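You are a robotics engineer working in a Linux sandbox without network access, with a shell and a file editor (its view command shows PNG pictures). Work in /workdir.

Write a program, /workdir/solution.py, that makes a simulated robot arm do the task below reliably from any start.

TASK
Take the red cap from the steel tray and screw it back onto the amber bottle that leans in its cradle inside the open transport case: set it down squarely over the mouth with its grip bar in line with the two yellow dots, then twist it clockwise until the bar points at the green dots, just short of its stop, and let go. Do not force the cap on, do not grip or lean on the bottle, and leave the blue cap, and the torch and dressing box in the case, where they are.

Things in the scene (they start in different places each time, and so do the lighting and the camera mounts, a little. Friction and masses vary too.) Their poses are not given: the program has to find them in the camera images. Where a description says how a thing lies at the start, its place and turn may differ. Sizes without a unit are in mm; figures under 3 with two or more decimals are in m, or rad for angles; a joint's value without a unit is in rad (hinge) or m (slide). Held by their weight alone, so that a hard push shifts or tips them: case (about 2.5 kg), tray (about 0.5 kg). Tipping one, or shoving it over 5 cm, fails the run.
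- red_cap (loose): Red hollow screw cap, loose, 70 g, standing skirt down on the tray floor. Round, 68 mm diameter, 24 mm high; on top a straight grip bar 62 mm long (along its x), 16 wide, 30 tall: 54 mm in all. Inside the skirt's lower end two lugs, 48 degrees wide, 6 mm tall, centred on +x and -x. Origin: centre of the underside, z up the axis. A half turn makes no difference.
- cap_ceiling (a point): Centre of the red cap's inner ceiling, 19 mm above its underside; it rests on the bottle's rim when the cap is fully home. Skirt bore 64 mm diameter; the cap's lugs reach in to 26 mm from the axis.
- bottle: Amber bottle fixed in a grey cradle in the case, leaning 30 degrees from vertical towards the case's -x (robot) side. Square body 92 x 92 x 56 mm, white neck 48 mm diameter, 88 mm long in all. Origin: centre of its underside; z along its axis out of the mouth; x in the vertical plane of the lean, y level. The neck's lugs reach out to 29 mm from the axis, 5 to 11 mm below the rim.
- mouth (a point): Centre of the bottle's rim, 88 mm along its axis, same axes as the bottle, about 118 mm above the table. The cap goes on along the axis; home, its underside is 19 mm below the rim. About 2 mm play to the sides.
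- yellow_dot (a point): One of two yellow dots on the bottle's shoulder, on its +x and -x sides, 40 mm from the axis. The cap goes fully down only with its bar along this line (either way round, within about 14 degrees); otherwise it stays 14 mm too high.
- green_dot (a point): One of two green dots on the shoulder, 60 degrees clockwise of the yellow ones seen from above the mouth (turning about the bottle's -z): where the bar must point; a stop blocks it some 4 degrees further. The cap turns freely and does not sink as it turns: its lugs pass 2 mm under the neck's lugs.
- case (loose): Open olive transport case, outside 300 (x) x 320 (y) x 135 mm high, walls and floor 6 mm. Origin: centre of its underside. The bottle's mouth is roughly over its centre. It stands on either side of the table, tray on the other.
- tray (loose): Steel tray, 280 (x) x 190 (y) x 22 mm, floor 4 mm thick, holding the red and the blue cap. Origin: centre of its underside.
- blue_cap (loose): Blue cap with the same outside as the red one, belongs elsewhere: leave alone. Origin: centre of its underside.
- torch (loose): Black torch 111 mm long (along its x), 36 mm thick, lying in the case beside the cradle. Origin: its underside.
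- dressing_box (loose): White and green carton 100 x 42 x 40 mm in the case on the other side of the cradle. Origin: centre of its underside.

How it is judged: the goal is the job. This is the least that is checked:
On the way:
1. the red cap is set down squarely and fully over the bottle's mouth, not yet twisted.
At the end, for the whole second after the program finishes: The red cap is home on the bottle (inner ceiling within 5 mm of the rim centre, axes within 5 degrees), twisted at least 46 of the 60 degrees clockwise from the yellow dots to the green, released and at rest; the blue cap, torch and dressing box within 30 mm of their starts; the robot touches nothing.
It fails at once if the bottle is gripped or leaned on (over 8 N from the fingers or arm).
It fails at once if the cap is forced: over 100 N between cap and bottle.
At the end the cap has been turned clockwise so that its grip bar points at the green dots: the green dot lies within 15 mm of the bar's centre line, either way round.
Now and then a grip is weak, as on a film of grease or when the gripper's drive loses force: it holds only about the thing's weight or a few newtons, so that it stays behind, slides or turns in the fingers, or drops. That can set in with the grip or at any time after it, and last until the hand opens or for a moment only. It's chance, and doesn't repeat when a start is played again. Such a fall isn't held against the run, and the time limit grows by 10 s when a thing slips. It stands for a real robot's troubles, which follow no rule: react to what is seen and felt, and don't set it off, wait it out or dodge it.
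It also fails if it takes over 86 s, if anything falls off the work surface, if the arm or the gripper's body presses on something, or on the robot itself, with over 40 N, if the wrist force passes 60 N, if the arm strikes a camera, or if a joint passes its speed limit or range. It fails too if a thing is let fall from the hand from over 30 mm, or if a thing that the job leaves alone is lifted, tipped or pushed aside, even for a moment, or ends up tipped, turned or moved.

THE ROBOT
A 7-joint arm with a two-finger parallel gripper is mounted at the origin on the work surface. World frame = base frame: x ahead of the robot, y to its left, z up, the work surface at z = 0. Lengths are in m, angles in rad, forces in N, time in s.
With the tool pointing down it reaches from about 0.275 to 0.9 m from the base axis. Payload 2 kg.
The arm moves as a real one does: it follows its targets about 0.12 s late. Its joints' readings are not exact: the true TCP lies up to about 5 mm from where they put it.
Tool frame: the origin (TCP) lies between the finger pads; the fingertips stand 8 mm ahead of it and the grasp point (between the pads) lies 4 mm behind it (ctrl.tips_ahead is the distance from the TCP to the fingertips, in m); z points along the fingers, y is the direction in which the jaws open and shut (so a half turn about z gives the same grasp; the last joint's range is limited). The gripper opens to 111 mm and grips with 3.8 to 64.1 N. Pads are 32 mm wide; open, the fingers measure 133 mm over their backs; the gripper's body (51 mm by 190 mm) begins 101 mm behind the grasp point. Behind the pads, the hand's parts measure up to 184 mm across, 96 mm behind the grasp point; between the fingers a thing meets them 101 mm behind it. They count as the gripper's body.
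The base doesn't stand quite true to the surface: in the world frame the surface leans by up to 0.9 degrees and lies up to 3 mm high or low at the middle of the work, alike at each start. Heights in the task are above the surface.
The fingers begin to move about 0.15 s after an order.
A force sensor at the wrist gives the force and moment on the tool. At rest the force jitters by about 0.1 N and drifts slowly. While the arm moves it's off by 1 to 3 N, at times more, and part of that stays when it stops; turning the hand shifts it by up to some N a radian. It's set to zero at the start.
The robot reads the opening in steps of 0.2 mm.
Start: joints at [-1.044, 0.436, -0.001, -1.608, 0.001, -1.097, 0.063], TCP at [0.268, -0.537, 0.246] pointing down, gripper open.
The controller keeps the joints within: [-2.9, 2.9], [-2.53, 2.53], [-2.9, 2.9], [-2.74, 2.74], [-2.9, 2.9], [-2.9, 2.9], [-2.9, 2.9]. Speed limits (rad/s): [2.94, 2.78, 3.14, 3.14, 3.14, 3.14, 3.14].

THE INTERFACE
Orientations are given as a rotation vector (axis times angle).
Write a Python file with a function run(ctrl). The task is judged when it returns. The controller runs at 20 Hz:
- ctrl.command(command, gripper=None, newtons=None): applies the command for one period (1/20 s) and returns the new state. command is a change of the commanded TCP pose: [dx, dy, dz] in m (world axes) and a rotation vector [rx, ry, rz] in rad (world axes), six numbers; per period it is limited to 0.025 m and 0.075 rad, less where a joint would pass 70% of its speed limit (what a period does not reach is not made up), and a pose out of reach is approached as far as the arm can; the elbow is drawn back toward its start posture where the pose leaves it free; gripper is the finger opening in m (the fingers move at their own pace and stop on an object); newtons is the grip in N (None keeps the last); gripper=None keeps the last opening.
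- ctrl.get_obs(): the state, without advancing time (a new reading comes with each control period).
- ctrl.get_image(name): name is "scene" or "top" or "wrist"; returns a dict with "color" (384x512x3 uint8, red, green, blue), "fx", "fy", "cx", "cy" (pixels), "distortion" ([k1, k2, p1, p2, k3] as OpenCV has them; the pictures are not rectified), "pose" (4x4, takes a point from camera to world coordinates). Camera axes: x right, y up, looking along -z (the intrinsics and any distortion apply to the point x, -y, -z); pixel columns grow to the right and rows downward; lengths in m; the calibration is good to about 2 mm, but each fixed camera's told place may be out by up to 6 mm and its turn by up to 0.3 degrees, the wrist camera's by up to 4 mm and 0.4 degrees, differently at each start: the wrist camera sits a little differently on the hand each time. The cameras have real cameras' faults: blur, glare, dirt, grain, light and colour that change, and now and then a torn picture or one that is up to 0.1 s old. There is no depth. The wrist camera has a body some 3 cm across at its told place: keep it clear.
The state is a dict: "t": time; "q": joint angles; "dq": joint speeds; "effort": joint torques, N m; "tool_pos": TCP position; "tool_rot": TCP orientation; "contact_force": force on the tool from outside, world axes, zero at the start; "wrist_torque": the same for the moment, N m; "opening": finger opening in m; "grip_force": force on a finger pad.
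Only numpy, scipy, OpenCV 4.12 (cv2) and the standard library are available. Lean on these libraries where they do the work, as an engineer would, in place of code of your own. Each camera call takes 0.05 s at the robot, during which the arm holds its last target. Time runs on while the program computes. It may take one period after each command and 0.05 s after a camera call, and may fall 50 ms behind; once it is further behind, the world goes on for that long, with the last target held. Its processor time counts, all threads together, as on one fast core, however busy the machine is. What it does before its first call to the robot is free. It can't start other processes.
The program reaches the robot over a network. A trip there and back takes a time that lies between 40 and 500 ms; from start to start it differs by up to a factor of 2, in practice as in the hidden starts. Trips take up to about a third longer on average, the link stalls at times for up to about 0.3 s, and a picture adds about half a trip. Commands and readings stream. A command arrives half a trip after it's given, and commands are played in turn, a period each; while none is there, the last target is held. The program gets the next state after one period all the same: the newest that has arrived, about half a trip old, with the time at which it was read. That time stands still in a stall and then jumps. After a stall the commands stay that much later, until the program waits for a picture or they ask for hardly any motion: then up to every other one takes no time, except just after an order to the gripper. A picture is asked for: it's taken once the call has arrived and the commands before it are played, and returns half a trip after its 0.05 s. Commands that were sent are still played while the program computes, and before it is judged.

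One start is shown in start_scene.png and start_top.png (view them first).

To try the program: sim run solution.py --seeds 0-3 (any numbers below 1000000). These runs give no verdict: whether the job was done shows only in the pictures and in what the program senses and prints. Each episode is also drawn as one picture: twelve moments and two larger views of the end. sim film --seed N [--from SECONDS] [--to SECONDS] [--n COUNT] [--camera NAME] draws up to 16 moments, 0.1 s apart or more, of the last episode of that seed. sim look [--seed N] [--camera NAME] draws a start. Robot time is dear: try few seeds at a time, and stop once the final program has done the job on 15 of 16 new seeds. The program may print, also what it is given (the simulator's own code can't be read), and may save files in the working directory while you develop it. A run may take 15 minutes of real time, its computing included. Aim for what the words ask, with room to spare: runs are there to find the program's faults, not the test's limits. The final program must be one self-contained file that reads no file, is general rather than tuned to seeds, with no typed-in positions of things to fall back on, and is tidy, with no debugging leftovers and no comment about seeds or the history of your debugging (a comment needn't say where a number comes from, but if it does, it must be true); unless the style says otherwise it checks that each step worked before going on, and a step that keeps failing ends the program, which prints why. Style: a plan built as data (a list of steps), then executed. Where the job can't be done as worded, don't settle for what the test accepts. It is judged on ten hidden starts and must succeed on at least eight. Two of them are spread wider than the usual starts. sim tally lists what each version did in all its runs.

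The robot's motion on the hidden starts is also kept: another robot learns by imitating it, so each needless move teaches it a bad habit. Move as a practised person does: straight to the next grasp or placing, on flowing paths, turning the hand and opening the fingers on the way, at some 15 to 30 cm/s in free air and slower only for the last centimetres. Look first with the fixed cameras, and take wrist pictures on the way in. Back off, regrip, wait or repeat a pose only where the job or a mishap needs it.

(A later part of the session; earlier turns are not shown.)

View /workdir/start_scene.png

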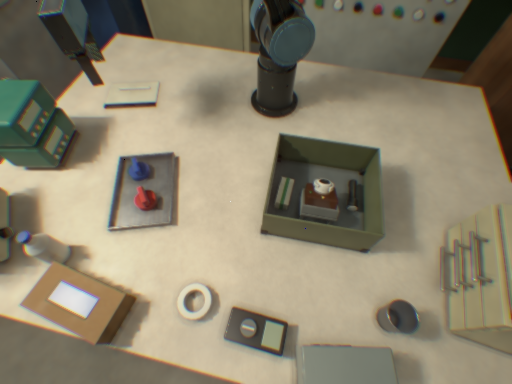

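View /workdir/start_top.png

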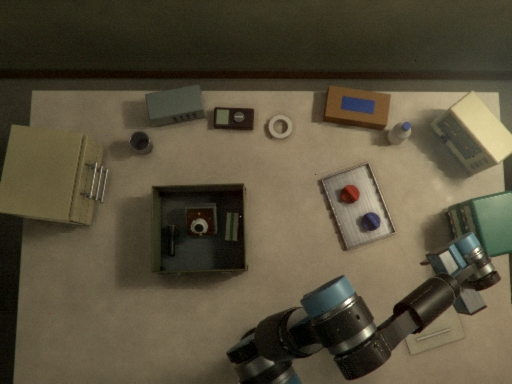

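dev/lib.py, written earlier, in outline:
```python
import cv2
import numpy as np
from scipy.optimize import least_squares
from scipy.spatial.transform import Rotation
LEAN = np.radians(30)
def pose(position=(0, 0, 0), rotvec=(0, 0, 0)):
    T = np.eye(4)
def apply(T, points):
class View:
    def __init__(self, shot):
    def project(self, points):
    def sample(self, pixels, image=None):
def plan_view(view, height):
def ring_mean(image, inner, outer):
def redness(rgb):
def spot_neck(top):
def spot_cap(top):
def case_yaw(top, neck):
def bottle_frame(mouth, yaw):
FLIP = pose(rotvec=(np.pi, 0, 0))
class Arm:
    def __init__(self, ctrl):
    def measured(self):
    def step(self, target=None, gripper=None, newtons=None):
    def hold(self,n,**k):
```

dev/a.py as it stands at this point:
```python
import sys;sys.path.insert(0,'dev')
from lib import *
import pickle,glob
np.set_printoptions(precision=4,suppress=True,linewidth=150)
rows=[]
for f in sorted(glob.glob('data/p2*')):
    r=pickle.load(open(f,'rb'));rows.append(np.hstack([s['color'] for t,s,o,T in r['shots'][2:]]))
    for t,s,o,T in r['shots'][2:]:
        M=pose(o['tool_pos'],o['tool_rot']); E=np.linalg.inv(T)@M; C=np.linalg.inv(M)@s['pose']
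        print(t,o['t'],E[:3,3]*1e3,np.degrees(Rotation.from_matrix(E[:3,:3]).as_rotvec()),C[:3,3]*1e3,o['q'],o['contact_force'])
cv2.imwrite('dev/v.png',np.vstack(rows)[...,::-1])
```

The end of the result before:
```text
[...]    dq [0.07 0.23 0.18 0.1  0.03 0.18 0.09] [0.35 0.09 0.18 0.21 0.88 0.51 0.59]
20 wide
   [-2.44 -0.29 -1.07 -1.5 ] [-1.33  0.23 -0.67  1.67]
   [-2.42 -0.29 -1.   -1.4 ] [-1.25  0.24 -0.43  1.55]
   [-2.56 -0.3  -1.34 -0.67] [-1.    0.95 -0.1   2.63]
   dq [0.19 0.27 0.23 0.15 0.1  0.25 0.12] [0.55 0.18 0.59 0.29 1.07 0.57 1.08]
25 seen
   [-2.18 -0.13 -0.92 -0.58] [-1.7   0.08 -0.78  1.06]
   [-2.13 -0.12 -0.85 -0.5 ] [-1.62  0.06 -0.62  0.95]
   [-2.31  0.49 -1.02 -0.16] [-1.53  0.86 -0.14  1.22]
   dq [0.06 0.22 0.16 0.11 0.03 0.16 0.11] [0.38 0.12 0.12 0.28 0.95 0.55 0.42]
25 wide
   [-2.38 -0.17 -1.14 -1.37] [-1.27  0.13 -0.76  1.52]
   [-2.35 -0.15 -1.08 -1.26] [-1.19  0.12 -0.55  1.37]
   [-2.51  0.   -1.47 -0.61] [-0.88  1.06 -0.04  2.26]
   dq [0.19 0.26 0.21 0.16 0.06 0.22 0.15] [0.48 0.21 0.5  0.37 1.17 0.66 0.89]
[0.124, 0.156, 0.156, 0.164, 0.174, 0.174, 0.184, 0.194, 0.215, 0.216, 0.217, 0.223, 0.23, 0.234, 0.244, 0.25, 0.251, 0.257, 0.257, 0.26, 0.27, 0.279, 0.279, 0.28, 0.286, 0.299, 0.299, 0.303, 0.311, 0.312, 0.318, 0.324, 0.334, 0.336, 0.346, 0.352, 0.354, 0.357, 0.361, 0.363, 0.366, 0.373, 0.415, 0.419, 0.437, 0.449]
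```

```bash
cd /workdir; cat >> dev/lib.py <<'E'

def circle(radius, z, n=48):
    a = np.arange(n) * 2 * np.pi / n
    return np.stack([radius * np.cos(a), radius * np.sin(a), np.full(n, z)], -1)

SKIRT = np.vstack([circle(CAP_RADIUS, 0), circle(CAP_RADIUS, CAP_HEIGHT)])
BAR = np.array([[sx * BAR_HALF[0], sy * BAR_HALF[1], z] for z in (CAP_HEIGHT, BAR_TOP)
                for sx, sy in ((1, 1), (-1, 1), (-1, -1), (1, -1))])
BAR_FACES = [[0, 1, 5, 4], [1, 2, 6, 5], [2, 3, 7, 6], [3, 0, 4, 7], [4, 5, 6, 7]]

def cap_faces(view, cap):
    """The cap's visible faces as pixel polygons, back to front."""
    skirt, bar = view.project(apply(cap, SKIRT)), view.project(apply(cap, BAR))
    faces = [cv2.convexHull(skirt.astype(np.float32))[:, 0], skirt[len(skirt) // 2:]]
    return faces + [bar[f] for f in BAR_FACES if cv2.contourArea(bar[f].astype(np.float32), True) < 0]

def cap_misfits(view, caps, size=80):
    """How badly each candidate pose explains the picture, with one free colour per face."""
    outline = view.project(apply(caps[0], np.vstack([SKIRT, BAR])))
    centre, span = (outline.max(0) + outline.min(0)) / 2, 1.7 * np.ptp(outline, axis=0).max()
    grid = np.stack(np.meshgrid(np.arange(size), np.arange(size)), -1)
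    rgb = view.sample(centre + (grid - size / 2) * span / size)
    red = redness(rgb / 255)
    low, high = np.percentile(red, (40, 92))
    mask = (red > (low + high) / 2).astype(np.uint8)
    _, labels, stats, centroids = cv2.connectedComponentsWithStats(mask)
    blob = 1 + stats[1:, cv2.CC_STAT_AREA].argmax()
    near = cv2.dilate((labels == blob).astype(np.uint8), np.ones((3, 3))) > 0
    core = cv2.erode((labels == blob).astype(np.uint8), np.ones((3, 3))) > 0
    cover = (np.clip((red - low) / (high - low) * 2 - 0.5, 0, 1) * near).ravel()
    shade = rgb[..., 0][core] ; shade=(shade-shade.mean())/shade.mean()

    def paint(faces, shift):
        image = np.zeros((size, size), np.uint8)
        for i, face in enumerate(faces):
            cv2.fillConvexPoly(image, np.int32((face + shift) * 16), i + 1, shift=4)
        return image

    misfits = []
    for cap in caps:
        faces = [(f - centre) * size / span + size / 2 for f in cap_faces(view, cap)]
        m = cv2.moments(paint(faces, 0), True)
        image = paint(faces, centroids[blob] - np.array([m["m10"], m["m01"]]) / m["m00"])
        face = image[core]
        means = np.bincount(face, shade) / np.maximum(np.bincount(face), 1)
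        misfits.append((np.mean((shade - means[face]) ** 2)/shade.var(), np.sum((cover - (image.ravel() > 0)) ** 2)/cover.sum()))
    return np.array(misfits)
E
cat > dev/t2.py <<'E'
import sys;sys.path.insert(0,'dev')
from lib import *
import pickle,glob,time
np.set_printoptions(precision=2,suppress=True,linewidth=170)
sets=[[View(d['top']),View(d['scene'])] for d in (pickle.load(open(f,'rb')) for f in sorted(glob.glob('data/fix*')))]
for f in sorted(glob.glob('data/p2*')): sets.append([View(s[1]) for s in pickle.load(open(f,'rb'))['shots'][:3]])
yaws=np.radians(np.arange(0,180,7.5));rows=[]
for vs in sets:
    P,sc=spot_cap(vs[0]); c=P.reshape(-1,3)[sc.argmax()]; c[2]=.004
    caps=[pose(c,(0,0,y)) for y in yaws]; t=time.time()
    M=[cap_misfits(v,caps) for v in vs]
    print([ (np.degrees(yaws[m.argmin(0)]),np.ptp(m,axis=0)) for m in M],round(time.time()-t,3))
    k=(np.log(M[0]).sum(1)+np.log(M[1]).sum(1)).argmin(); print('   ',np.degrees(yaws[k]));row=[]
    for v in vs[:2]:
        u=v.project(c+[0,0,.02]); g=np.stack(np.meshgrid(np.arange(200),np.arange(200)),-1); im=v.sample(u+(g-100)/5).astype(np.uint8); i2=im.copy()
        for f in cap_faces(v,caps[k]): cv2.polylines(i2,[np.int32((f-u)*5+100)],True,(0,255,0))
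        row+=[im,i2]
    rows.append(np.hstack(row))
rows.append(rows[0]*0)
cv2.imwrite('dev/v.png',np.hstack([np.vstack(rows[:6]),np.vstack(rows[6:12])])[...,::-1])
E
python3 dev/t2.py
```

View /workdir/dev/v.png

```text
[(array([75., 90.]), array([0.36, 0.02])), (array([75. , 67.5]), array([0.66, 0.04]))] 0.036
    75.0
[(array([127.5,  45. ]), array([0.32, 0.02])), (array([127.5, 135. ]), array([0.5 , 0.11]))] 0.031
    127.50000000000001
[(array([157.5, 150. ]), array([0.49, 0.02])), (array([ 82.5, 150. ]), array([0.23, 0.09]))] 0.036
    157.5
[(array([172.5,  30. ]), array([0.42, 0.03])), (array([172.5, 165. ]), array([0.61, 0.13]))] 0.035
    172.5
[(array([ 97.5, 157.5]), array([0.21, 0.02])), (array([97.5, 97.5]), array([0.65, 0.11]))] 0.036
    97.5
[(array([142.5, 127.5]), array([0.45, 0.03])), (array([150., 135.]), array([0.26, 0.06]))] 0.031
    142.5
[(array([ 22.5, 127.5]), array([0.28, 0.04])), (array([22.5, 30. ]), array([0.69, 0.06]))] 0.032
    22.5
[(array([15. , 37.5]), array([0.4 , 0.03])), (array([ 15. , 172.5]), array([0.42, 0.13]))] 0.032
    14.999999999999998
[(array([127.5,  45. ]), array([0.32, 0.02])), (array([127.5, 135. ]), array([0.5 , 0.11])), (array([135. , 127.5]), array([0.33, 0.06]))] 0.043
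    127.50000000000001
[(array([67.5, 60. ]), array([0.17, 0.03])), (array([90., 60.]), array([0.41, 0.08])), (array([60. , 67.5]), array([0.44, 0.06]))] 0.043
    67.5
[(array([157.5, 150. ]), array([0.49, 0.02])), (array([ 82.5, 150. ]), array([0.23, 0.09])), (array([157.5, 150. ]), array([0.62, 0.05]))] 0.033
    157.5
```

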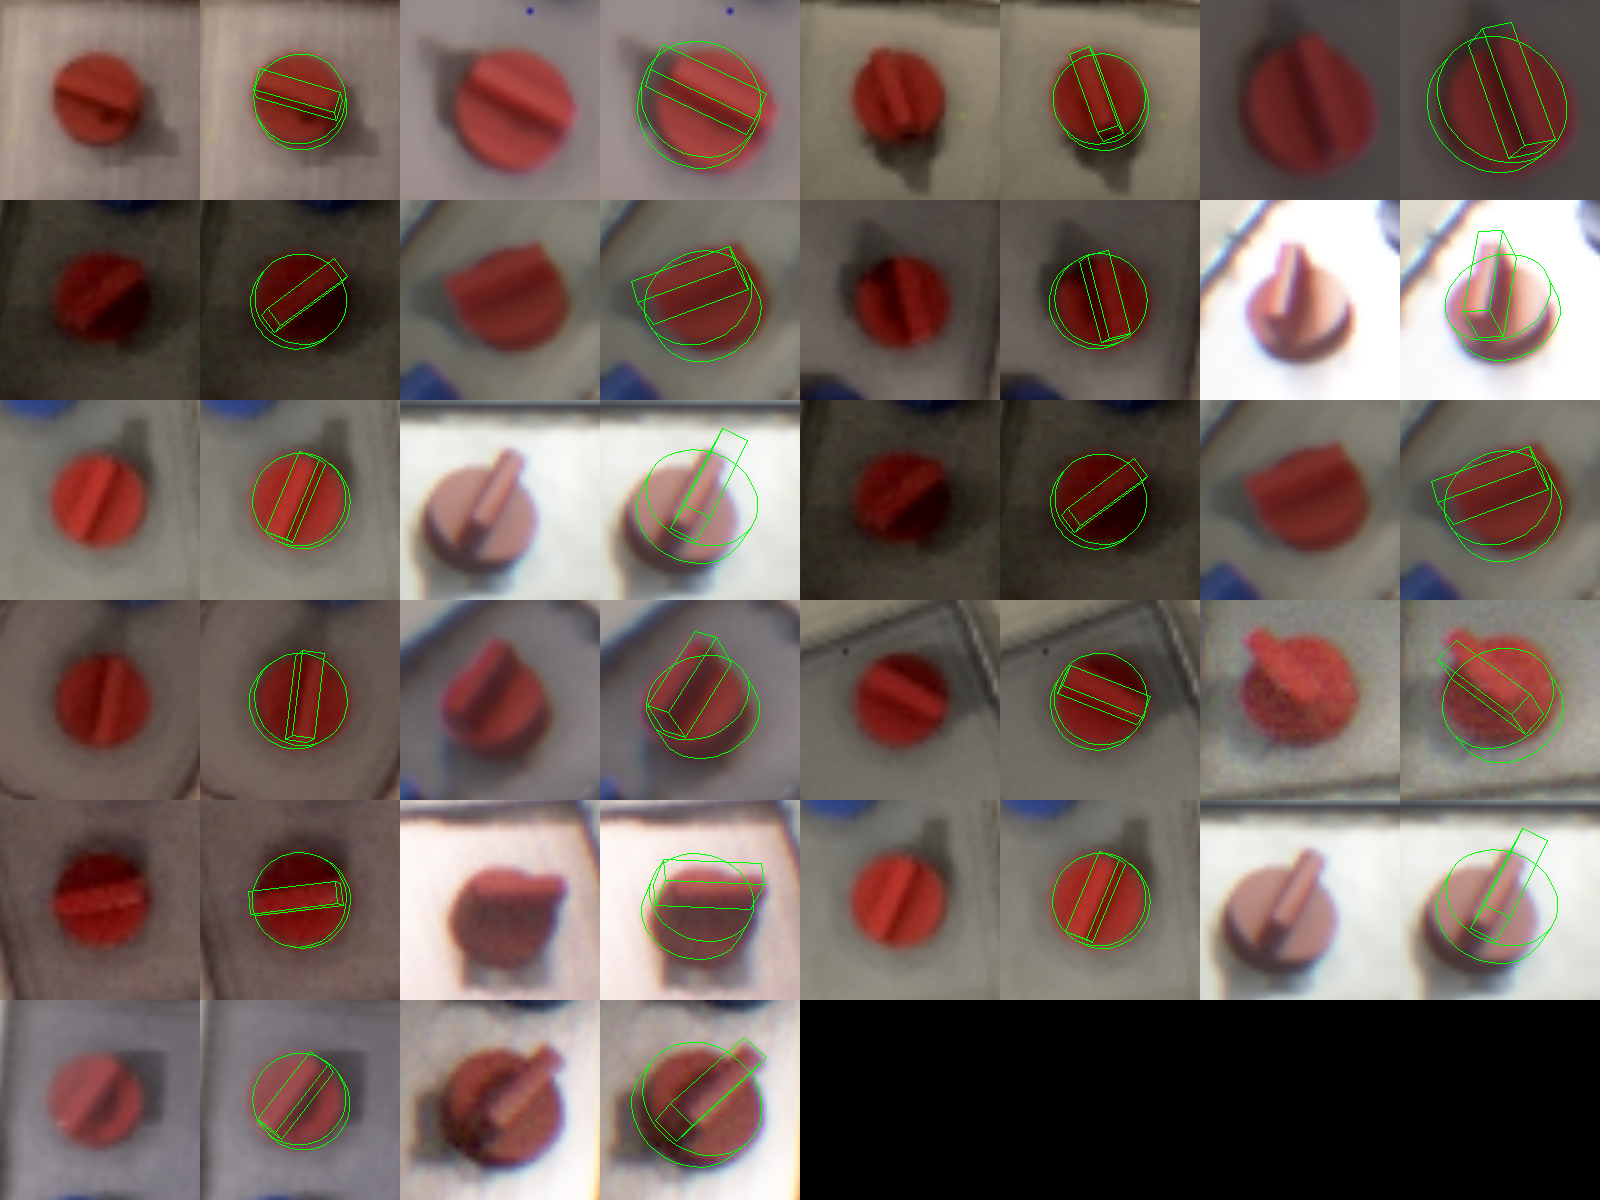

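```bash
cd /workdir; cat >> dev/lib.py <<'E'

def cap_outline(view, cap, spacing=2.0):
    """Points of the cap (own frame) that lie on its outline in the picture, with outward pixel normals."""
    hulls = []
    for solid in (SKIRT, BAR):
        pixels = view.project(apply(cap, solid)).astype(np.float32)
        order = cv2.convexHull(pixels, clockwise=False, returnPoints=False)[:, 0]
        hulls.append((solid[order], pixels[order]))
    points, normals = [], []
    for (corners, pixels), (_, other) in zip(hulls, hulls[::-1]):
        for i in range(len(corners)):
            side = pixels[i] - pixels[i - 1]
            length = np.hypot(*side)
            count = int(round(length / spacing))
            for f in (np.arange(count) + 0.5) / max(count, 1):
                if cv2.pointPolygonTest(other, (pixels[i - 1] + f * side).tolist(), True) < -1.5:
                    points.append(corners[i - 1] + f * (corners[i] - corners[i - 1]))
                    normals.append([side[1] / length, -side[0] / length])
    return np.array(points), np.array(normals)

def find_edges(view, image, pixels, normals, reach):
    """Sub-pixel places where the image falls most steeply along each normal, and the size of the fall."""
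    offsets = np.arange(-reach - 2, reach + 2.01, 0.5)
    profile = view.sample(pixels[:, None] + offsets[:, None] * normals[:, None], image)
    fall = profile[:, :-2] - profile[:, 2:]
    peak = 3 + fall[:, 3:-3].argmax(1)
    window = peak[:, None] + np.arange(-3, 4)
    weight = np.take_along_axis(fall, window, 1)
    size = weight.sum(1) / 2
    weight = np.maximum(weight - 0.3 * weight[:, 3:4], 1e-6)
    shift = (weight * offsets[1:-1][window]).sum(1) / weight.sum(1)
    return pixels + shift[:, None] * normals, size

def nudged(T, x, pivot=(0,0,0)):
    return T @ pose(pivot) @ pose(x[:3], x[3:]) @ pose(-np.asarray(pivot))

def fit_cap(view, guess, spread, reaches=(10, 5, 2.5), pivot=(0,0,0)):
    red = view.rgb[..., 0] - view.rgb[..., 1]
    spread=np.asarray(spread)
    x = np.zeros(6)
    for reach in reaches:
        cap = nudged(guess, x * spread, pivot)
        points, normals = cap_outline(view, cap)
        edges, size = find_edges(view, red, view.project(apply(cap, points)), normals, reach)
        good = size > 0.35 * np.percentile(size, 75)
        points, normals, edges = points[good], normals[good], edges[good]
        def misses(x):
            return ((view.project(apply(nudged(guess, x * spread, pivot), points)) - edges) * normals).sum(1)
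        def cost(x):
            m=misses(x); c=reach/6
            return np.r_[np.sign(m)*c*np.sqrt(np.log1p((m/c)**2)), x]
        x = least_squares(cost, x, method="lm", xtol=1e-3, ftol=1e-3).x
    view.dbg=(edges,misses(x),x*spread)
    return nudged(guess, x * spread, pivot), np.sum(np.abs(misses(x)) < 1) / len(good)
E
cat > dev/t3.py <<'E'
import sys;sys.path.insert(0,'dev')
from lib import *
import pickle,glob,time
np.set_printoptions(precision=2,suppress=True,linewidth=170)
yaws=np.radians(np.arange(0,180,7.5));row=[]
def draw(v,cap,z=4,n=480):
    u=v.project(apply(cap,[0,0,.02])); g=np.stack(np.meshgrid(np.arange(n),np.arange(n)),-1); im=v.sample(u+(g-n/2)/z).astype(np.uint8)
    for f in cap_faces(v,cap): cv2.polylines(im,[np.int32((f-u)*z+n/2)],True,(0,255,0))
    for e,m in zip(*v.dbg[:2]): cv2.circle(im,tuple(np.int32((e-u)*z+n/2).tolist()),1,(0,255,255) if abs(m)<1 else (255,0,255),-1)
    return im
if __name__=='__main__':
  for f in sorted(glob.glob('data/p2*')):
    r=pickle.load(open(f,'rb')); v=View(r['shots'][2][1]); c=r['est'][1].copy(); c[2]=.004
    caps=[pose(c,(0,0,y)) for y in yaws]; t=time.time()
    g=caps[np.log(cap_misfits(v,caps)).sum(1).argmin()]
    cap,q=fit_cap(v,g,[.01,.01,.006,.01,.01,.15]); print(v.dbg[2][:3]*1e3,np.degrees(v.dbg[2][3:]),q,np.median(abs(v.dbg[1])),time.time()-t)
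    row.append(draw(v,cap))
  cv2.imwrite('dev/v.png',np.hstack(row)[...,::-1])
E
python3 dev/t3.py
```

View /workdir/dev/v.png

```text
[ 2.76 11.99 -5.87] [ 0.17 -0.09 -6.27] 0.6915887850467289 0.2397936612549165 0.06424784660339355
[-8.97  1.2  -5.34] [ 0.07  0.12 -0.49] 0.6666666666666666 0.3390455605483715 0.0749058723449707
[ -7.31   9.17 -14.32] [ 0.24  0.06 -4.62] 0.7157894736842105 0.44242641332844485 0.05350947380065918
```

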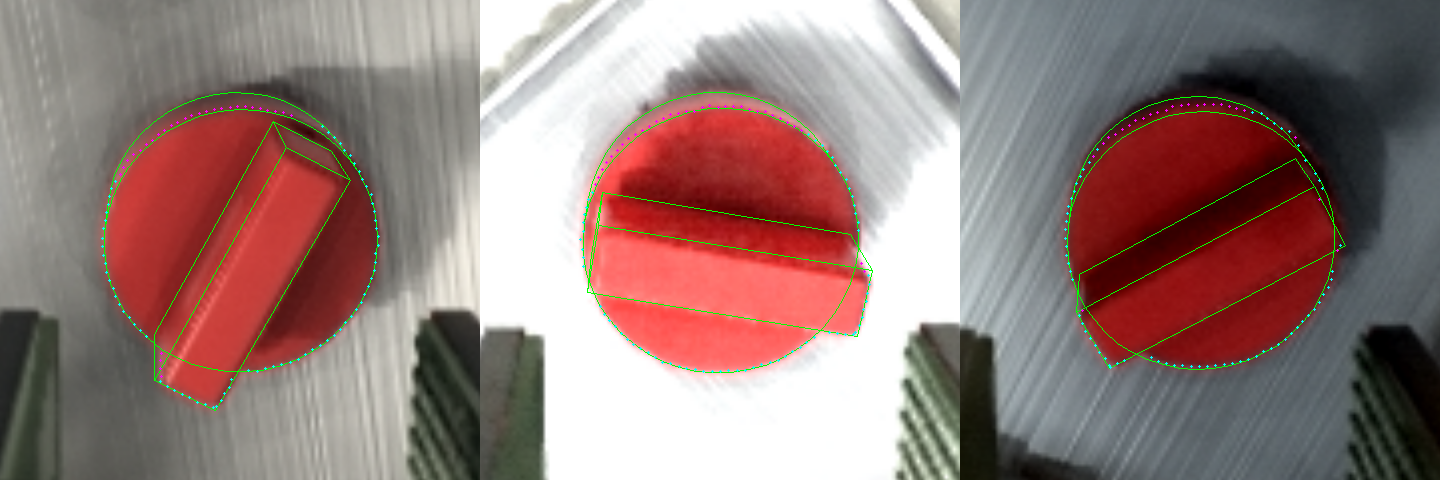

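```bash
cd /workdir; cat >> dev/lib.py <<'E'

def rounded_path(corners, radius):
    """A polyline with its corners rounded off, as closely spaced points."""
    corners = np.asarray(corners, float)
    u = np.linspace(0, 1, 25)[:, None]
    pieces = [corners[:1]]
    for i in range(1, len(corners) - 1):
        ends = []
        for j in (i - 1, i + 1):
            leg = corners[j] - corners[i]
            share = 1.0 if j in (0, len(corners) - 1) else 0.5
            ends.append(corners[i] + leg * min(share, radius / (np.linalg.norm(leg) + 1e-9)))
        pieces.append((1 - u) ** 2 * ends[0] + 2 * u * (1 - u) * corners[i] + u ** 2 * ends[1])
    points = np.vstack(pieces + [corners[-1:]])
    length = np.r_[0, np.cumsum(np.linalg.norm(np.diff(points, axis=0), axis=1))]
    s = np.linspace(0, length[-1], 200)
    return np.stack([np.interp(s, length, points[:, k]) for k in range(3)], -1), length[-1]

def trajectory(start, goal, via=(), speed=0.28, turn_span=(0, 1), radius=0.1, end_speed=0.0):
    """Poses, one per period, along a rounded path, within the limits on speed and acceleration."""
    points, length = rounded_path([start[:3, 3], *via, goal[:3, 3]], radius)
    turn = Rotation.from_matrix(goal[:3, :3] @ start[:3, :3].T).as_rotvec()
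    u = np.linspace(0, 1, len(points)); du = u[1]
    w = np.clip((u - turn_span[0]) / (turn_span[1] - turn_span[0]), 0, 1)
    turned = w * w * (3 - 2 * w)
    angle = np.linalg.norm(turn)
    bend = np.linalg.norm(np.gradient(np.gradient(points, du, axis=0), du, axis=0), axis=1)
    rate = 1 / np.maximum.reduce([np.full_like(u, length / speed + 1e-3), angle * np.gradient(turned, du) / 1.1, np.sqrt(bend / 0.7)])
    gain = 2 * du / max(length / 0.5, angle / 3.0, 0.02)
    rate[0], rate[-1] = 0, end_speed / (length + 1e-9)
    for i in range(1, len(u)):
        rate[i] = min(rate[i], np.sqrt(rate[i - 1] ** 2 + gain))
    for i in range(len(u) - 2, -1, -1):
        rate[i] = min(rate[i], np.sqrt(rate[i + 1] ** 2 + gain))
    time = np.r_[0, np.cumsum(2 * du / (rate[1:] + rate[:-1]))]
    ticks = np.linspace(0, time[-1], int(time[-1] / PERIOD) + 2)[1:]
    poses = []
    for t in ticks:
        T = pose([np.interp(t, time, points[:, k]) for k in range(3)], turn * np.interp(t, time, turned))
        T[:3, :3] = T[:3, :3] @ start[:3, :3]
        poses.append(T)
    return poses
HAND=pose((0,0,.044),(0,np.radians(20),0))@FLIP
E
cat > dev/probe3_body.py <<'E'
import pickle,time
def run(ctrl):
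    arm=Arm(ctrl); rec={'shots':[]}
    def snap(n,tag):
        s=ctrl.get_image(n); rec['shots'].append((tag,s,ctrl.get_obs(),arm.target)); return View(s)
    def go(G,k={},**a):
        for T in trajectory(arm.target,G,**a): arm.step(T,**k); k={}
    top=snap('top','top'); scene=snap('scene','scene')
    P,sc=spot_neck(top); neck=P.reshape(-1,3)[sc.argmax()]
    P,sc=spot_cap(top); c=P.reshape(-1,3)[sc.argmax()].copy(); c[2]=.004
    yaw=case_yaw(top,neck); print(neck,c,np.degrees(yaw))
    a=np.arctan2(c[1],c[0])
    caps=[pose(c,(0,0,a+y)) for y in np.radians(np.arange(-90,90,7.5))]
    cap=caps[sum(np.log(cap_misfits(v,caps)).sum(1) for v in (top,scene)).argmin()]
    G=cap@pose((0,0,.07))@HAND
    go(G,dict(gripper=0.045),via=[[c[0],c[1],0.24]],radius=.2,turn_span=(0,.85)); arm.hold(5); v=snap('wrist','cap')
    cap,q=fit_cap(v,cap,[.01,.01,.0004,.001,.001,.15],reaches=(14,7,3,2.5)); print(v.dbg[2],q); rec['cap']=cap
    go(cap@HAND,speed=.12); arm.hold(2); arm.step(gripper=0.0,newtons=20); arm.hold(20)
    snap('wrist','grasp')
    B=bottle_frame(neck,yaw)
    G=B@pose((-0.025,0,0.08))@HAND; p=arm.target[:3,3]
    go(G,via=[[p[0],p[1],0.24]],turn_span=(.1,.95)); arm.hold(5); snap('wrist','b1')
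    go(B@pose((0,0,0.025))@HAND); arm.hold(5); snap('wrist','b2')
    rec['log']=arm.log; rec['est']=(neck,c,yaw)
    pickle.dump(rec,open('/workdir/data/p3_%d.pkl'%(neck[0]*1e3),'wb'))
E
cat dev/lib.py dev/probe3_body.py > dev/probe3.py; sim run dev/probe3.py --seeds 0-3
sed -i 's/p2\*/p3*/' dev/a.py; sed -i "s/rows.append(np.hstack(\[s\['color'\] /rows.append(np.hstack([s['color'][40:340,100:460] /; s/o\['contact_force'\])/o['contact_force'],o['opening'],o['grip_force'])/" dev/a.py; python3 dev/a.py
```

View /workdir/dev/v.png

```text
seed 0: ran (16.83 s, 1.62 s of it while the program computed)
  peaks (forces smoothed over 0.04 s; joint_speed as a share of its limit): {'wrist_N': 7.08, 'joint_speed': 0.44}
  printed:
    [0.501 0.217 0.118] [ 0.612 -0.233  0.004] -13.884103195095584
    [-9.92590191e-03 -4.24412283e-03 -3.67837915e-04 -4.14724047e-05
     -1.30550518e-05 -5.18816767e-02] 0.752
seed 1: ran (16.89 s, 2.17 s of it while the program computed)
  peaks (forces smoothed over 0.04 s; joint_speed as a share of its limit): {'wrist_N': 1.52, 'joint_speed': 0.38}
  printed:
    [ 0.537 -0.167  0.118] [0.444 0.295 0.004] 12.430235002542332
    [ 1.52159560e-02 -4.89351372e-03 -1.42471285e-04 -2.15741148e-05
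      1.16924195e-05 -1.35957365e-01] 0.38461538461538464
seed 2: ran (12.66 s, 0.33 s of it while the program computed)
  peaks (forces smoothed over 0.04 s; joint_speed as a share of its limit): {'wrist_N': 1.81, 'joint_speed': 0.28}
  printed:
    [0.474 0.094 0.118] [ 0.576 -0.251  0.004] -12.009176179334679
    [ 8.97375399e-05 -1.09453594e-02 -1.77054054e-04 -3.63367156e-05
      3.20931735e-05  5.85932634e-02] 0.496
seed 3: ran (16.32 s, 1.63 s of it while the program computed)
  peaks (forces smoothed over 0.04 s; joint_speed as a share of its limit): {'wrist_N': 6.58, 'joint_speed': 0.22}
  printed:
    [ 0.504 -0.251  0.118] [0.645 0.16  0.004] 2.553183439702506
    [ 5.95432295e-03 -3.68581882e-03 -3.81641895e-04 -1.14683065e-05
     -4.27449787e-06 -2.44564126e-02] 0.6875
seed 0 drawn, picture: /workdir/pics/film_16_0.png
seed 1 drawn, picture: /workdir/pics/film_16_1.png
seed 2 drawn, picture: /workdir/pics/film_16_2.png
seed 3 drawn, picture: /workdir/pics/film_16_3.png
4 run
cap 4.1 [-0.0119  0.3579 -1.1142] [-0.0173  0.102   0.0047] [  84.5287  -12.7167 -188.4746] [-0.5511  0.7666  0.1913 -1.3773  0.0455 -1.3071  0.5236] [ 0.093  -0.3308  0.1653] 0.044974 0.0
grasp 6.5167 [ 0.2797  0.0597 -1.301 ] [ 0.0139  0.1415 -0.0032] [  84.2927  -13.1296 -188.289 ] [-0.5428  0.8475  0.1681 -1.4135  0.0293 -1.1995  0.4498] [-0.3239 -0.2112 -0.8027] 0.01592 19.98300701379776
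b1 9.8583 [ 0.2408  0.9168 -0.4875] [-0.0373  0.0461  0.0839] [  84.0193  -12.4068 -188.8551] [ 0.3124  0.0421  0.1552 -2.2727 -0.1817 -0.6985  0.8099] [ 0.1229  0.2157 -0.9272] 0.01592 19.98279958963394
b2 11.2333 [ 0.5611 -0.0197 -1.6106] [ 0.0499  0.1954 -0.0618] [  84.3986  -12.5715 -187.4271] [ 0.3463  0.1875  0.0431 -2.2103 -0.1893 -0.6042  0.745 ] [-0.1824  0.0669 -0.8529] 0.01592 19.983108937740326
cap 6.8917 [-0.5861  0.4357 -1.1713] [-0.0568  0.0694 -0.0012] [  83.374   -13.0768 -188.6268] [-0.2494  0.6879  0.1669 -1.604  -0.4986 -1.0508 -0.8956] [-0.8655 -0.6345  0.4482] 0.044974 0.0
grasp 9.6333 [-0.8276  0.9574 -1.7038] [-0.0843  0.0436  0.0094] [  84.1324  -13.0805 -188.4043] [-0.1588  0.8139 -0.0016 -1.5745 -0.405  -0.9287 -0.9111] [-1.4587  0.2145  6.9456] 0.016119 19.980357885360718
b1 13.65 [ 0.8008  0.9631 -0.7227] [-0.0105  0.0822  0.0947] [  84.1882  -13.0223 -188.592 ] [ 0.8396  0.2497 -0.1738 -2.0333 -0.1406 -0.7596  1.0145] [-0.9642 -0.0387 -1.0992] 0.01592 19.884499311447144
b2 15.325 [ 0.0196 -0.1852 -0.8911] [ 0.0373  0.0839 -0.0661] [  84.5747  -12.5038 -187.9134] [ 0.7441  0.353  -0.1664 -1.9945 -0.1147 -0.6826  0.9172] [-0.8545 -0.1823 -0.9875] 0.01592 19.88406389951706
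cap 7.1 [-0.6668  0.4069 -1.38  ] [-0.0833  0.0859  0.0105] [  83.4746  -12.6829 -188.7942] [ 0.2842  0.7558  0.2474 -1.4523 -0.4436 -1.2364 -0.5952] [-0.6127 -0.0929 -0.3268] 0.044974 0.0
grasp 9.7 [-0.8013  0.6033 -1.593 ] [-0.0687  0.0545  0.011 ] [  84.1304  -13.0326 -188.4099] [ 0.3879  0.8734  0.0776 -1.4141 -0.348  -1.124  -0.627 ] [-1.6625  0.5045  5.953 ] 0.01592 19.9900621175766
b1 13.4083 [ 0.5896 -0.4059 -0.2061] [ 0.0757  0.0298 -0.0831] [  84.7825  -13.2371 -189.3237] [-0.3302  0.2737 -0.2466 -1.9702  0.2393 -0.7758 -0.7697] [-0.2593 -0.4017 -1.4734] 0.01592 19.89649146795273
b2 14.8667 [ 0.6511  0.8442 -1.3251] [-0.0322  0.166   0.0339] [  84.4231  -13.0764 -187.8463] [-0.3528  0.3649 -0.1642 -1.9332  0.2314 -0.7083 -0.7114] [-0.7214 -0.2194 -1.4485] 0.01592 19.89627867937088
cap 7.7083 [ 0.0222  0.2352 -1.292 ] [ 0.0306  0.1636 -0.0157] [  84.1291  -12.3394 -188.5492] [ 0.2976  0.5759  0.2805 -1.7506  0.1308 -1.0599  0.8044] [0.4502 0.679  0.038 ] 0.044974 0.0
grasp 10.2667 [ 0.0462  0.2995 -0.7792] [-0.0061  0.0898 -0.004 ] [  84.2551  -13.0739 -188.5444] [ 0.3247  0.6832  0.1836 -1.7673  0.2074 -0.9169  0.801 ] [ 0.4773  0.4276 -0.969 ] 0.01592 19.975290298461914
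b1 13.9333 [ 0.6052 -0.2427 -1.0924] [ 0.0114  0.1231 -0.0638] [  83.8731  -12.8392 -188.7145] [-0.292   0.2386 -0.1025 -1.9998  0.1803 -0.7668 -0.7293] [ 0.2357  1.0582 -0.8394] 0.01592 19.975494146347046
b2 15.4083 [ 0.5734  0.3716 -1.1127] [-0.0236  0.1299 -0.0293] [  84.1677  -13.3335 -187.7251] [-0.2691  0.3426 -0.0667 -1.956   0.1771 -0.6997 -0.6751] [ 0.2438  0.5548 -0.8862] 0.01592 19.975481629371643
```

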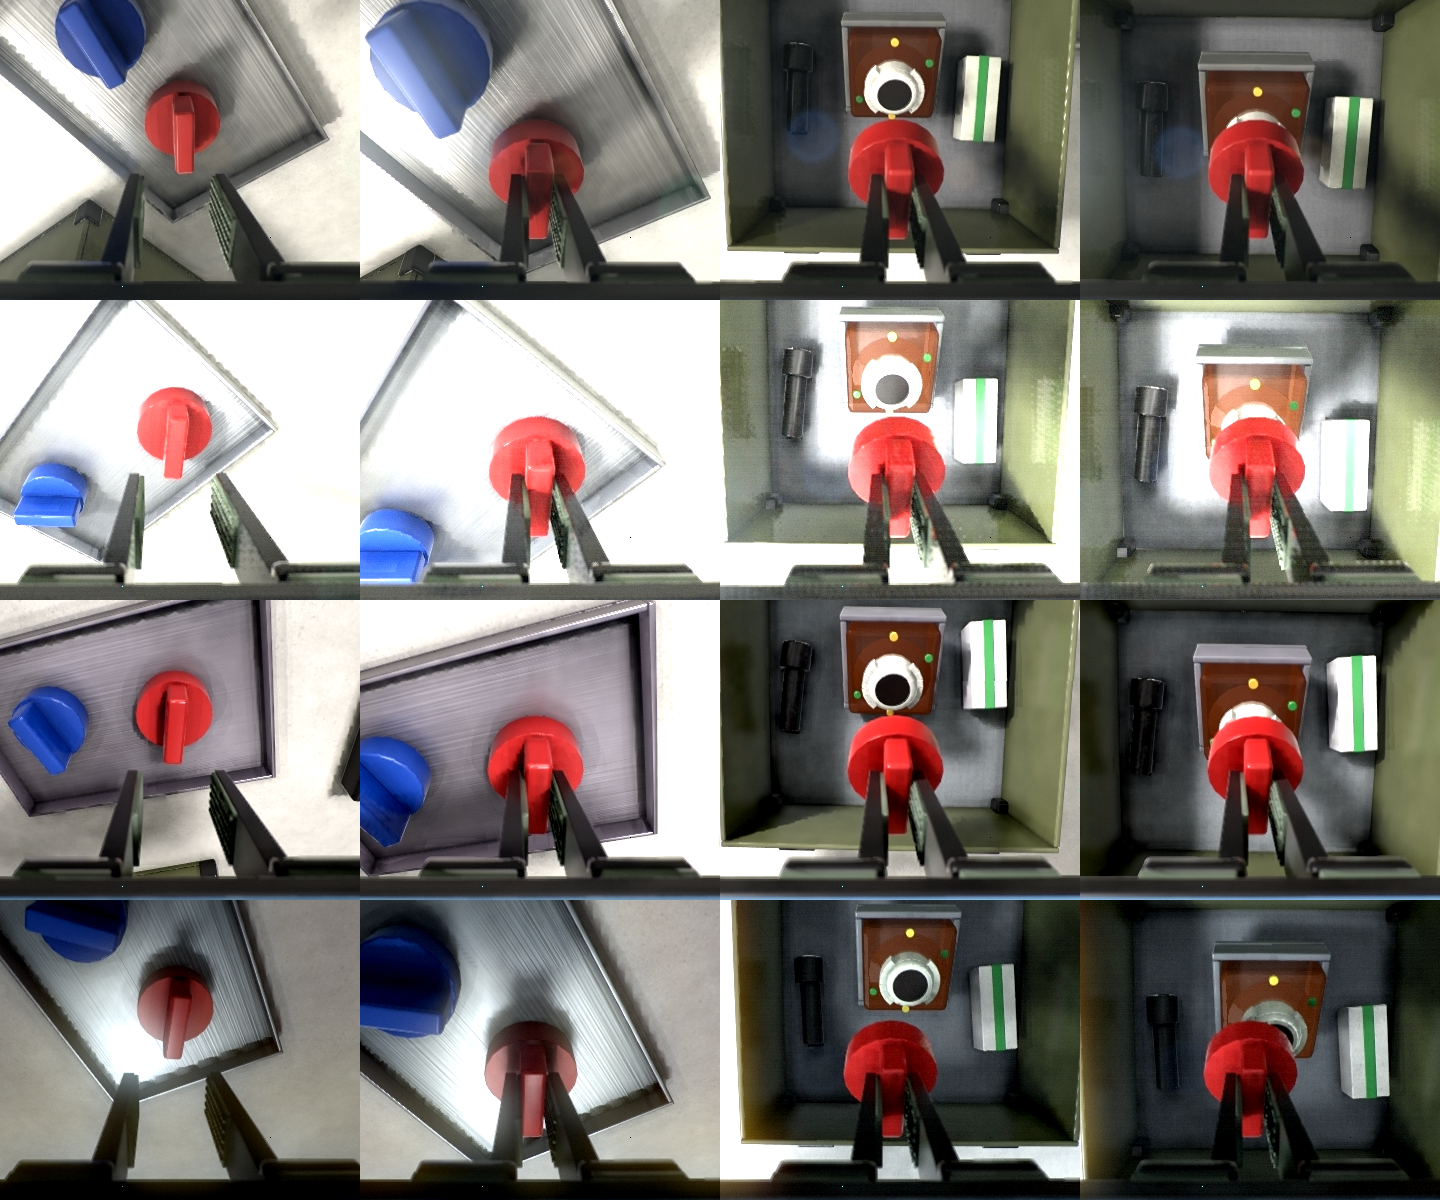

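```bash
cd /workdir; cat > dev/b.py <<'E'
import sys;sys.path.insert(0,'dev')
from lib import *
import pickle,glob
np.set_printoptions(precision=2,suppress=True,linewidth=150)
fs=sorted(glob.glob('data/p3*'));r=pickle.load(open(fs[1],'rb'))
sh={id(T):(t,s,o) for t,s,o,T in r['shots']}
log=r['log']
for i,(T,s) in enumerate(log):
    if i>45 and (i<112 or i>150): print(i,'%.2f'%s['t'],T[:3,3]*1e3,(s['tool_pos']-T[:3,3])*1e3,s['contact_force'],'%.1f %.1f'%(s['opening']*1e3,s['grip_force']))
rows=[]
for f in fs:
    r=pickle.load(open(f,'rb'));rows.append(cv2.resize(r['shots'][4][1]['color'][40:290,205:345],None,fx=3,fy=3,interpolation=cv2.INTER_CUBIC))
cv2.imwrite('dev/v.png',np.hstack(rows)[...,::-1])
E
python3 dev/b.py
```

View /workdir/dev/v.png

```text
46 5.17 [ 561.36 -277.64  219.38] [-82.23 -73.27  24.75] [-1.68 -2.09 -0.72] 45.0 0.0
47 5.22 [ 570.14 -269.89  213.46] [-85.1  -75.73  30.27] [-0.18 -1.43  0.39] 45.0 0.0
48 5.22 [ 577.79 -263.16  207.16] [-91.75 -81.57  36.47] [-0.12 -1.4   0.1 ] 45.0 0.0
49 5.28 [ 584.58 -257.17  200.39] [-92.51 -82.11  42.64] [-1.12 -1.39 -0.18] 45.0 0.0
50 5.36 [ 590.73 -251.75  192.89] [-88.36 -78.1   48.69] [-1.1  -0.58  0.7 ] 45.0 0.0
51 5.42 [ 596.05 -247.06  184.74] [-86.31 -75.82  55.4 ] [-1.62 -0.3  -0.91] 45.0 0.0
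52 5.47 [ 600.79 -242.88  175.58] [-84.43 -73.78  63.14] [-1.75 -0.85  0.28] 45.0 0.0
53 5.52 [ 604.49 -239.62  166.38] [-81.14 -70.61  70.71] [-2.09 -1.81  1.42] 45.0 0.0
54 5.56 [ 607.43 -237.03  156.76] [-77.74 -67.56  78.64] [-1.18 -0.96  1.33] 45.0 0.0
55 5.60 [ 609.39 -235.3   147.92] [-72.8  -63.33  85.4 ] [-1.58 -0.88  0.94] 45.0 0.0
56 5.65 [ 610.59 -234.24  140.08] [-65.09 -56.7   90.03] [-1.94 -1.08  1.37] 45.0 0.0
57 5.70 [ 611.3  -233.62  133.37] [-56.37 -49.03  92.55] [-0.96 -1.16  1.22] 45.0 0.0
58 5.74 [ 611.72 -233.25  127.88] [-48.9  -42.3   93.72] [-0.28 -1.08  1.52] 45.0 0.0
59 5.78 [ 611.85 -233.13  123.57] [-43.02 -36.88  94.07] [-0.45 -1.33  0.77] 45.0 0.0
60 5.86 [ 611.93 -233.06  120.55] [-29.77 -24.3   85.87] [-0.42 -0.86  0.52] 45.0 0.0
61 5.92 [ 611.97 -233.03  119.27] [-21.9  -16.89  78.41] [ 0.   -0.74  0.95] 45.0 0.0
62 5.96 [ 612. -233.  118.] [-17.09 -12.74  72.98] [-0.11 -0.35  0.9 ] 45.0 0.0
63 6.01 [ 612. -233.  118.] [-12.09  -8.62  64.32] [-0.42 -0.06  0.89] 45.0 0.0
64 6.07 [ 612. -233.  118.] [-7.35 -4.57 53.45] [-0.45 -0.06  0.84] 45.0 0.0
65 6.12 [ 612. -233.  118.] [-4.26 -1.78 43.78] [-0.63 -0.28  0.2 ] 45.0 0.0
66 6.17 [ 612. -233.  118.] [-2.2   0.02 34.29] [-1.15 -0.64  0.28] 45.0 0.0
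67 6.21 [ 612. -233.  118.] [-0.95  0.67 27.11] [-1.   -1.02 -0.11] 45.0 0.0
68 6.97 [ 611.99 -233.09  117.39] [ 0.23 -0.21  1.62] [-1.12 -0.71  0.22] 45.0 0.0
69 7.01 [ 611.97 -233.36  115.62] [0.25 0.09 3.35] [-0.99 -0.77  0.33] 45.0 0.0
70 7.06 [ 611.93 -233.82  112.65] [0.27 0.55 6.27] [-0.97 -0.66  0.1 ] 45.0 0.0
71 7.11 [ 611.87 -234.45  108.49] [ 0.32  1.2  10.39] [-1.23 -0.57  0.09] 45.0 0.0
72 7.17 [ 611.79 -235.27  103.14] [ 0.38  2.01 15.72] [-1.06 -0.64  0.3 ] 45.0 0.0
73 7.22 [ 611.71 -236.16   97.34] [ 0.46  2.91 21.5 ] [-1.18 -0.71  0.13] 45.0 0.0
74 7.27 [ 611.63 -237.04   91.53] [ 0.51  3.76 27.28] [-1.34 -0.6   0.07] 45.0 0.0
75 7.33 [ 611.55 -237.93   85.72] [ 0.55  4.57 33.06] [-0.83 -0.67  0.23] 45.0 0.0
76 7.38 [ 611.47 -238.82   79.91] [ 0.6   5.39 38.85] [-0.72 -0.74  0.1 ] 45.0 0.0
77 7.42 [ 611.39 -239.71   74.1 ] [ 0.85  6.37 44.53] [-1.11 -0.48  0.03] 45.0 0.0
78 7.46 [ 611.31 -240.59   68.3 ] [ 1.09  7.23 50.08] [-1.01 -0.5   0.44] 45.0 0.0
79 7.51 [ 611.23 -241.48   62.49] [ 1.34  7.61 55.09] [-0.89 -0.33  0.55] 45.0 0.0
80 7.57 [ 611.15 -242.3    57.14] [ 1.41  7.43 58.28] [-0.67 -0.67  0.78] 45.0 0.0
81 7.62 [ 611.1  -242.93   52.98] [ 1.25  7.36 59.47] [-0.87 -0.95  0.13] 45.0 0.0
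82 7.67 [ 611.05 -243.39   50.01] [ 1.18  7.5  58.42] [-1.53 -0.74  0.63] 45.0 0.0
83 7.72 [ 611.03 -243.66   48.24] [ 1.46  7.59 55.68] [-1.24 -0.38  0.3 ] 45.0 0.0
84 7.78 [ 611.02 -243.75   47.63] [ 1.43  7.19 50.77] [-0.8  -0.37  0.57] 45.0 0.0
85 7.83 [ 611.02 -243.75   47.63] [ 0.91  6.43 44.63] [-0.83 -0.46  0.09] 45.0 0.0
86 7.88 [ 611.02 -243.75   47.63] [ 0.37  5.5  38.31] [-0.81 -0.22  0.51] 45.0 0.0
87 7.92 [ 611.02 -243.75   47.63] [ 0.09  4.73 33.08] [-1.11  0.37  0.62] 45.0 0.0
88 7.97 [ 611.02 -243.75   47.63] [-0.04  3.82 27.  ] [-1.08 -0.93  0.33] 45.0 0.0
89 8.02 [ 611.02 -243.75   47.63] [-0.05  2.93 21.14] [-1.03 -1.29  0.14] 45.0 0.0
90 8.07 [ 611.02 -243.75   47.63] [-0.03  1.92 14.6 ] [-0.65 -0.17 -0.15] 45.0 0.0
91 8.12 [ 611.02 -243.75   47.63] [-0.15  1.13  9.47] [-1.28 -0.81  0.15] 45.0 0.0
92 8.17 [ 611.02 -243.75   47.63] [-0.37  0.57  5.83] [-1.42 -1.01 -0.11] 45.0 0.0
93 8.22 [ 611.02 -243.75   47.63] [-0.63  0.09  2.5 ] [-1.36 -0.84 -0.1 ] 45.0 0.0
94 8.24 [ 611.02 -243.75   47.63] [-0.71 -0.07  1.34] [-1.12 -1.05 -0.06] 45.0 0.0
95 8.27 [ 611.02 -243.75   47.63] [-0.76 -0.2   0.54] [-1.07 -0.84 -0.34] 45.0 0.0
96 8.33 [ 611.02 -243.75   47.63] [-0.57 -0.32 -0.14] [-1.02 -1.43  0.14] 45.0 0.0
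97 8.38 [ 611.02 -243.75   47.63] [-0.15 -0.37  0.28] [-1.19 -0.87  0.63] 45.0 0.0
98 8.47 [ 611.02 -243.75   47.63] [ 0.4  -0.42  1.01] [-1.18 -0.95  0.39] 45.0 0.0
99 8.51 [ 611.02 -243.75   47.63] [ 0.56 -0.43  1.35] [-0.89 -0.52  0.16] 41.8 0.0
100 8.57 [ 611.02 -243.75   47.63] [ 0.69 -0.45  1.75] [-0.78 -0.74  0.29] 29.3 0.0
101 8.62 [ 611.02 -243.75   47.63] [ 0.67 -0.45  1.88] [-2.01 -0.72  1.21] 16.1 9.8
102 8.67 [ 611.02 -243.75   47.63] [ 0.79 -0.58  1.98] [-1.35 -0.49  2.38] 15.9 19.9
103 8.71 [ 611.02 -243.75   47.63] [ 0.75 -0.56  1.93] [-1.32  0.01  4.47] 15.9 19.9
104 8.78 [ 611.02 -243.75   47.63] [ 0.71 -0.6   1.88] [-0.98  0.56  6.78] 16.1 20.0
105 8.82 [ 611.02 -243.75   47.63] [ 0.72 -0.66  1.88] [-1.53  0.66  7.08] 16.1 20.0
106 8.88 [ 611.02 -243.75   47.63] [ 0.73 -0.66  1.88] [-1.51  0.54  6.94] 16.1 20.0
107 8.93 [ 611.02 -243.75   47.63] [ 0.72 -0.67  1.89] [-1.51  0.6   7.14] 16.1 20.0
108 9.68 [ 611.02 -243.75   49.07] [ 0.71 -0.65  0.44] [-1.7 -0.1  7. ] 16.1 20.0
109 9.72 [ 611.02 -243.75   50.51] [ 0.71 -0.65 -0.99] [-1.6   0.04  7.02] 16.1 20.0
110 9.75 [ 611.02 -243.75   53.27] [ 0.72 -0.65 -3.76] [-1.72 -0.1   7.02] 16.1 20.0
111 9.82 [ 611.02 -243.75   57.46] [ 0.71 -0.66 -7.94] [-1.5   0.14  6.93] 16.1 20.0
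151 11.82 [477.8   91.21 221.11] [  58.2  -144.82   10.85] [-1.97 -1.14 -0.47] 15.9 19.9
152 11.88 [472.69 104.06 220.39] [  57.36 -142.74   10.79] [-1.3  -1.59 -1.62] 15.9 19.9
153 11.93 [467.58 116.92 219.66] [  57.36 -142.78   10.83] [ 0.57 -1.45 -0.87] 15.9 19.9
154 11.98 [462.47 129.78 218.94] [  57.36 -142.81   10.87] [-0.3  -0.81 -0.74] 15.9 19.9
155 12.03 [457.35 142.63 218.21] [  58.22 -144.97   11.03] [-0.7 -1.1 -1.5] 15.9 19.9
156 12.07 [452.24 155.49 217.49] [  58.21 -144.99   11.07] [-0.45  0.06 -1.23] 15.9 19.9
157 12.10 [447.15 168.29 216.77] [  60.75 -151.36   11.46] [-0.82 -0.49 -1.63] 15.9 19.9
158 12.15 [442.4  180.22 216.09] [  60.37 -150.43   11.44] [ 0.31 -0.61 -1.29] 15.9 19.9
159 12.18 [438.11 191.02 215.48] [  61.25 -152.64   11.59] [-0.26 -0.5  -0.59] 15.9 19.9
160 12.28 [434.27 200.67 214.94] [  54.63 -136.01   10.64] [-0.65  0.01 -1.48] 15.9 19.9
161 12.32 [430.87 209.21 214.46] [  54.59 -135.96   10.66] [-0.44  0.08 -1.41] 15.9 19.9
162 12.37 [427.94 216.58 214.04] [  52.37 -130.42   10.38] [-0.63  0.36 -1.95] 15.9 19.9
163 12.40 [425.46 222.82 213.69] [  51.43 -128.32   10.31] [-2.01  1.01 -1.98] 15.9 19.9
164 12.47 [423.42 227.95 213.4 ] [  46.74 -116.34    9.77] [-1.25  0.16 -0.21] 15.9 19.9
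165 12.52 [421.88 231.84 213.18] [  44.61 -110.63    9.41] [-0.71  0.51 -1.43] 15.9 19.9
166 12.57 [420.85 234.41 213.04] [  40.73 -101.05    8.75] [-0.58  1.13 -1.09] 15.9 19.9
167 12.63 [420.32 235.74 212.96] [ 34.27 -85.34   7.77] [-1.45  0.65 -0.35] 15.9 19.9
168 12.68 [419.79 237.07 212.89] [ 29.64 -74.1    7.18] [-1.21 -0.58 -1.29] 15.9 19.9
169 12.73 [419.79 237.07 212.89] [ 24.68 -61.97   6.57] [-1.26 -0.28 -0.97] 15.9 19.9
170 12.74 [419.79 237.07 212.89] [ 23.88 -59.98   6.49] [-1.01 -0.08 -0.83] 15.9 19.9
171 12.79 [419.79 237.07 212.89] [ 19.35 -48.52   6.19] [-1.57  0.81 -1.44] 15.9 19.9
172 12.88 [419.79 237.07 212.89] [ 12.95 -31.87   5.55] [-1.33  0.67 -0.97] 15.9 19.9
173 12.93 [419.79 237.07 212.89] [  9.03 -22.67   4.74] [-0.91  0.35 -1.22] 15.9 19.9
174 13.69 [420.28 236.95 212.53] [-0.07 -0.96  1.19] [-0.78 -0.01 -0.79] 15.9 19.9
175 13.72 [421.74 236.59 211.45] [-1.51 -0.62  2.25] [-1.22 -0.41 -1.  ] 15.9 19.9
176 13.78 [424.18 235.99 209.66] [-3.96  0.03  4.03] [-0.86 -0.04 -0.94] 15.9 19.9
177 13.83 [427.58 235.15 207.15] [-7.42  0.96  6.52] [-1.12 -0.28 -1.09] 15.9 19.9
178 13.90 [431.97 234.06 203.92] [-11.87   2.15   9.72] [-1.   -0.17 -0.9 ] 15.9 19.9
179 13.96 [437.32 232.74 199.98] [-17.28   3.56  13.66] [-1.28 -0.19 -0.62] 15.9 19.9
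180 14.01 [443.65 231.18 195.32] [-23.66   5.25  18.31] [-1.06 -0.   -0.86] 15.9 19.9
181 14.06 [449.98 229.61 190.66] [-30.03   6.9   22.96] [-0.94  0.12 -0.94] 15.9 19.9
182 14.10 [455.34 228.29 186.72] [-35.41   8.28  26.9 ] [-1.08  0.09 -0.66] 15.9 19.9
183 14.13 [459.72 227.2  183.49] [-39.8    9.37  30.1 ] [-0.79 -0.02 -0.98] 15.9 19.9
184 14.18 [463.13 226.36 180.98] [-43.16  10.23  32.53] [-1.15  0.05 -0.78] 15.9 19.9
185 14.26 [465.56 225.76 179.19] [-44.21  11.08  33.57] [-1.31 -0.01 -0.97] 15.9 19.9
186 14.30 [467.02 225.4  178.11] [-44.2   11.39  33.78] [-1.06  0.34 -0.6 ] 15.9 19.9
187 14.35 [467.51 225.28 177.76] [-42.42  11.19  32.51] [-1.15  0.21 -0.59] 15.9 19.9
188 14.40 [467.51 225.28 177.76] [-39.05  10.47  30.13] [-0.97 -0.55 -0.68] 15.9 19.9
189 14.46 [467.51 225.28 177.76] [-33.55   9.01  26.26] [-1.28 -0.09 -0.73] 15.9 19.9
190 14.51 [467.51 225.28 177.76] [-27.75   7.33  22.  ] [-1.02  0.3   0.25] 15.9 19.9
191 14.56 [467.51 225.28 177.76] [-21.45   5.35  17.08] [-0.45 -0.15 -1.02] 15.9 19.9
192 14.61 [467.51 225.28 177.76] [-15.45   3.16  12.01] [-0.1  -0.43 -0.86] 15.9 19.9
```

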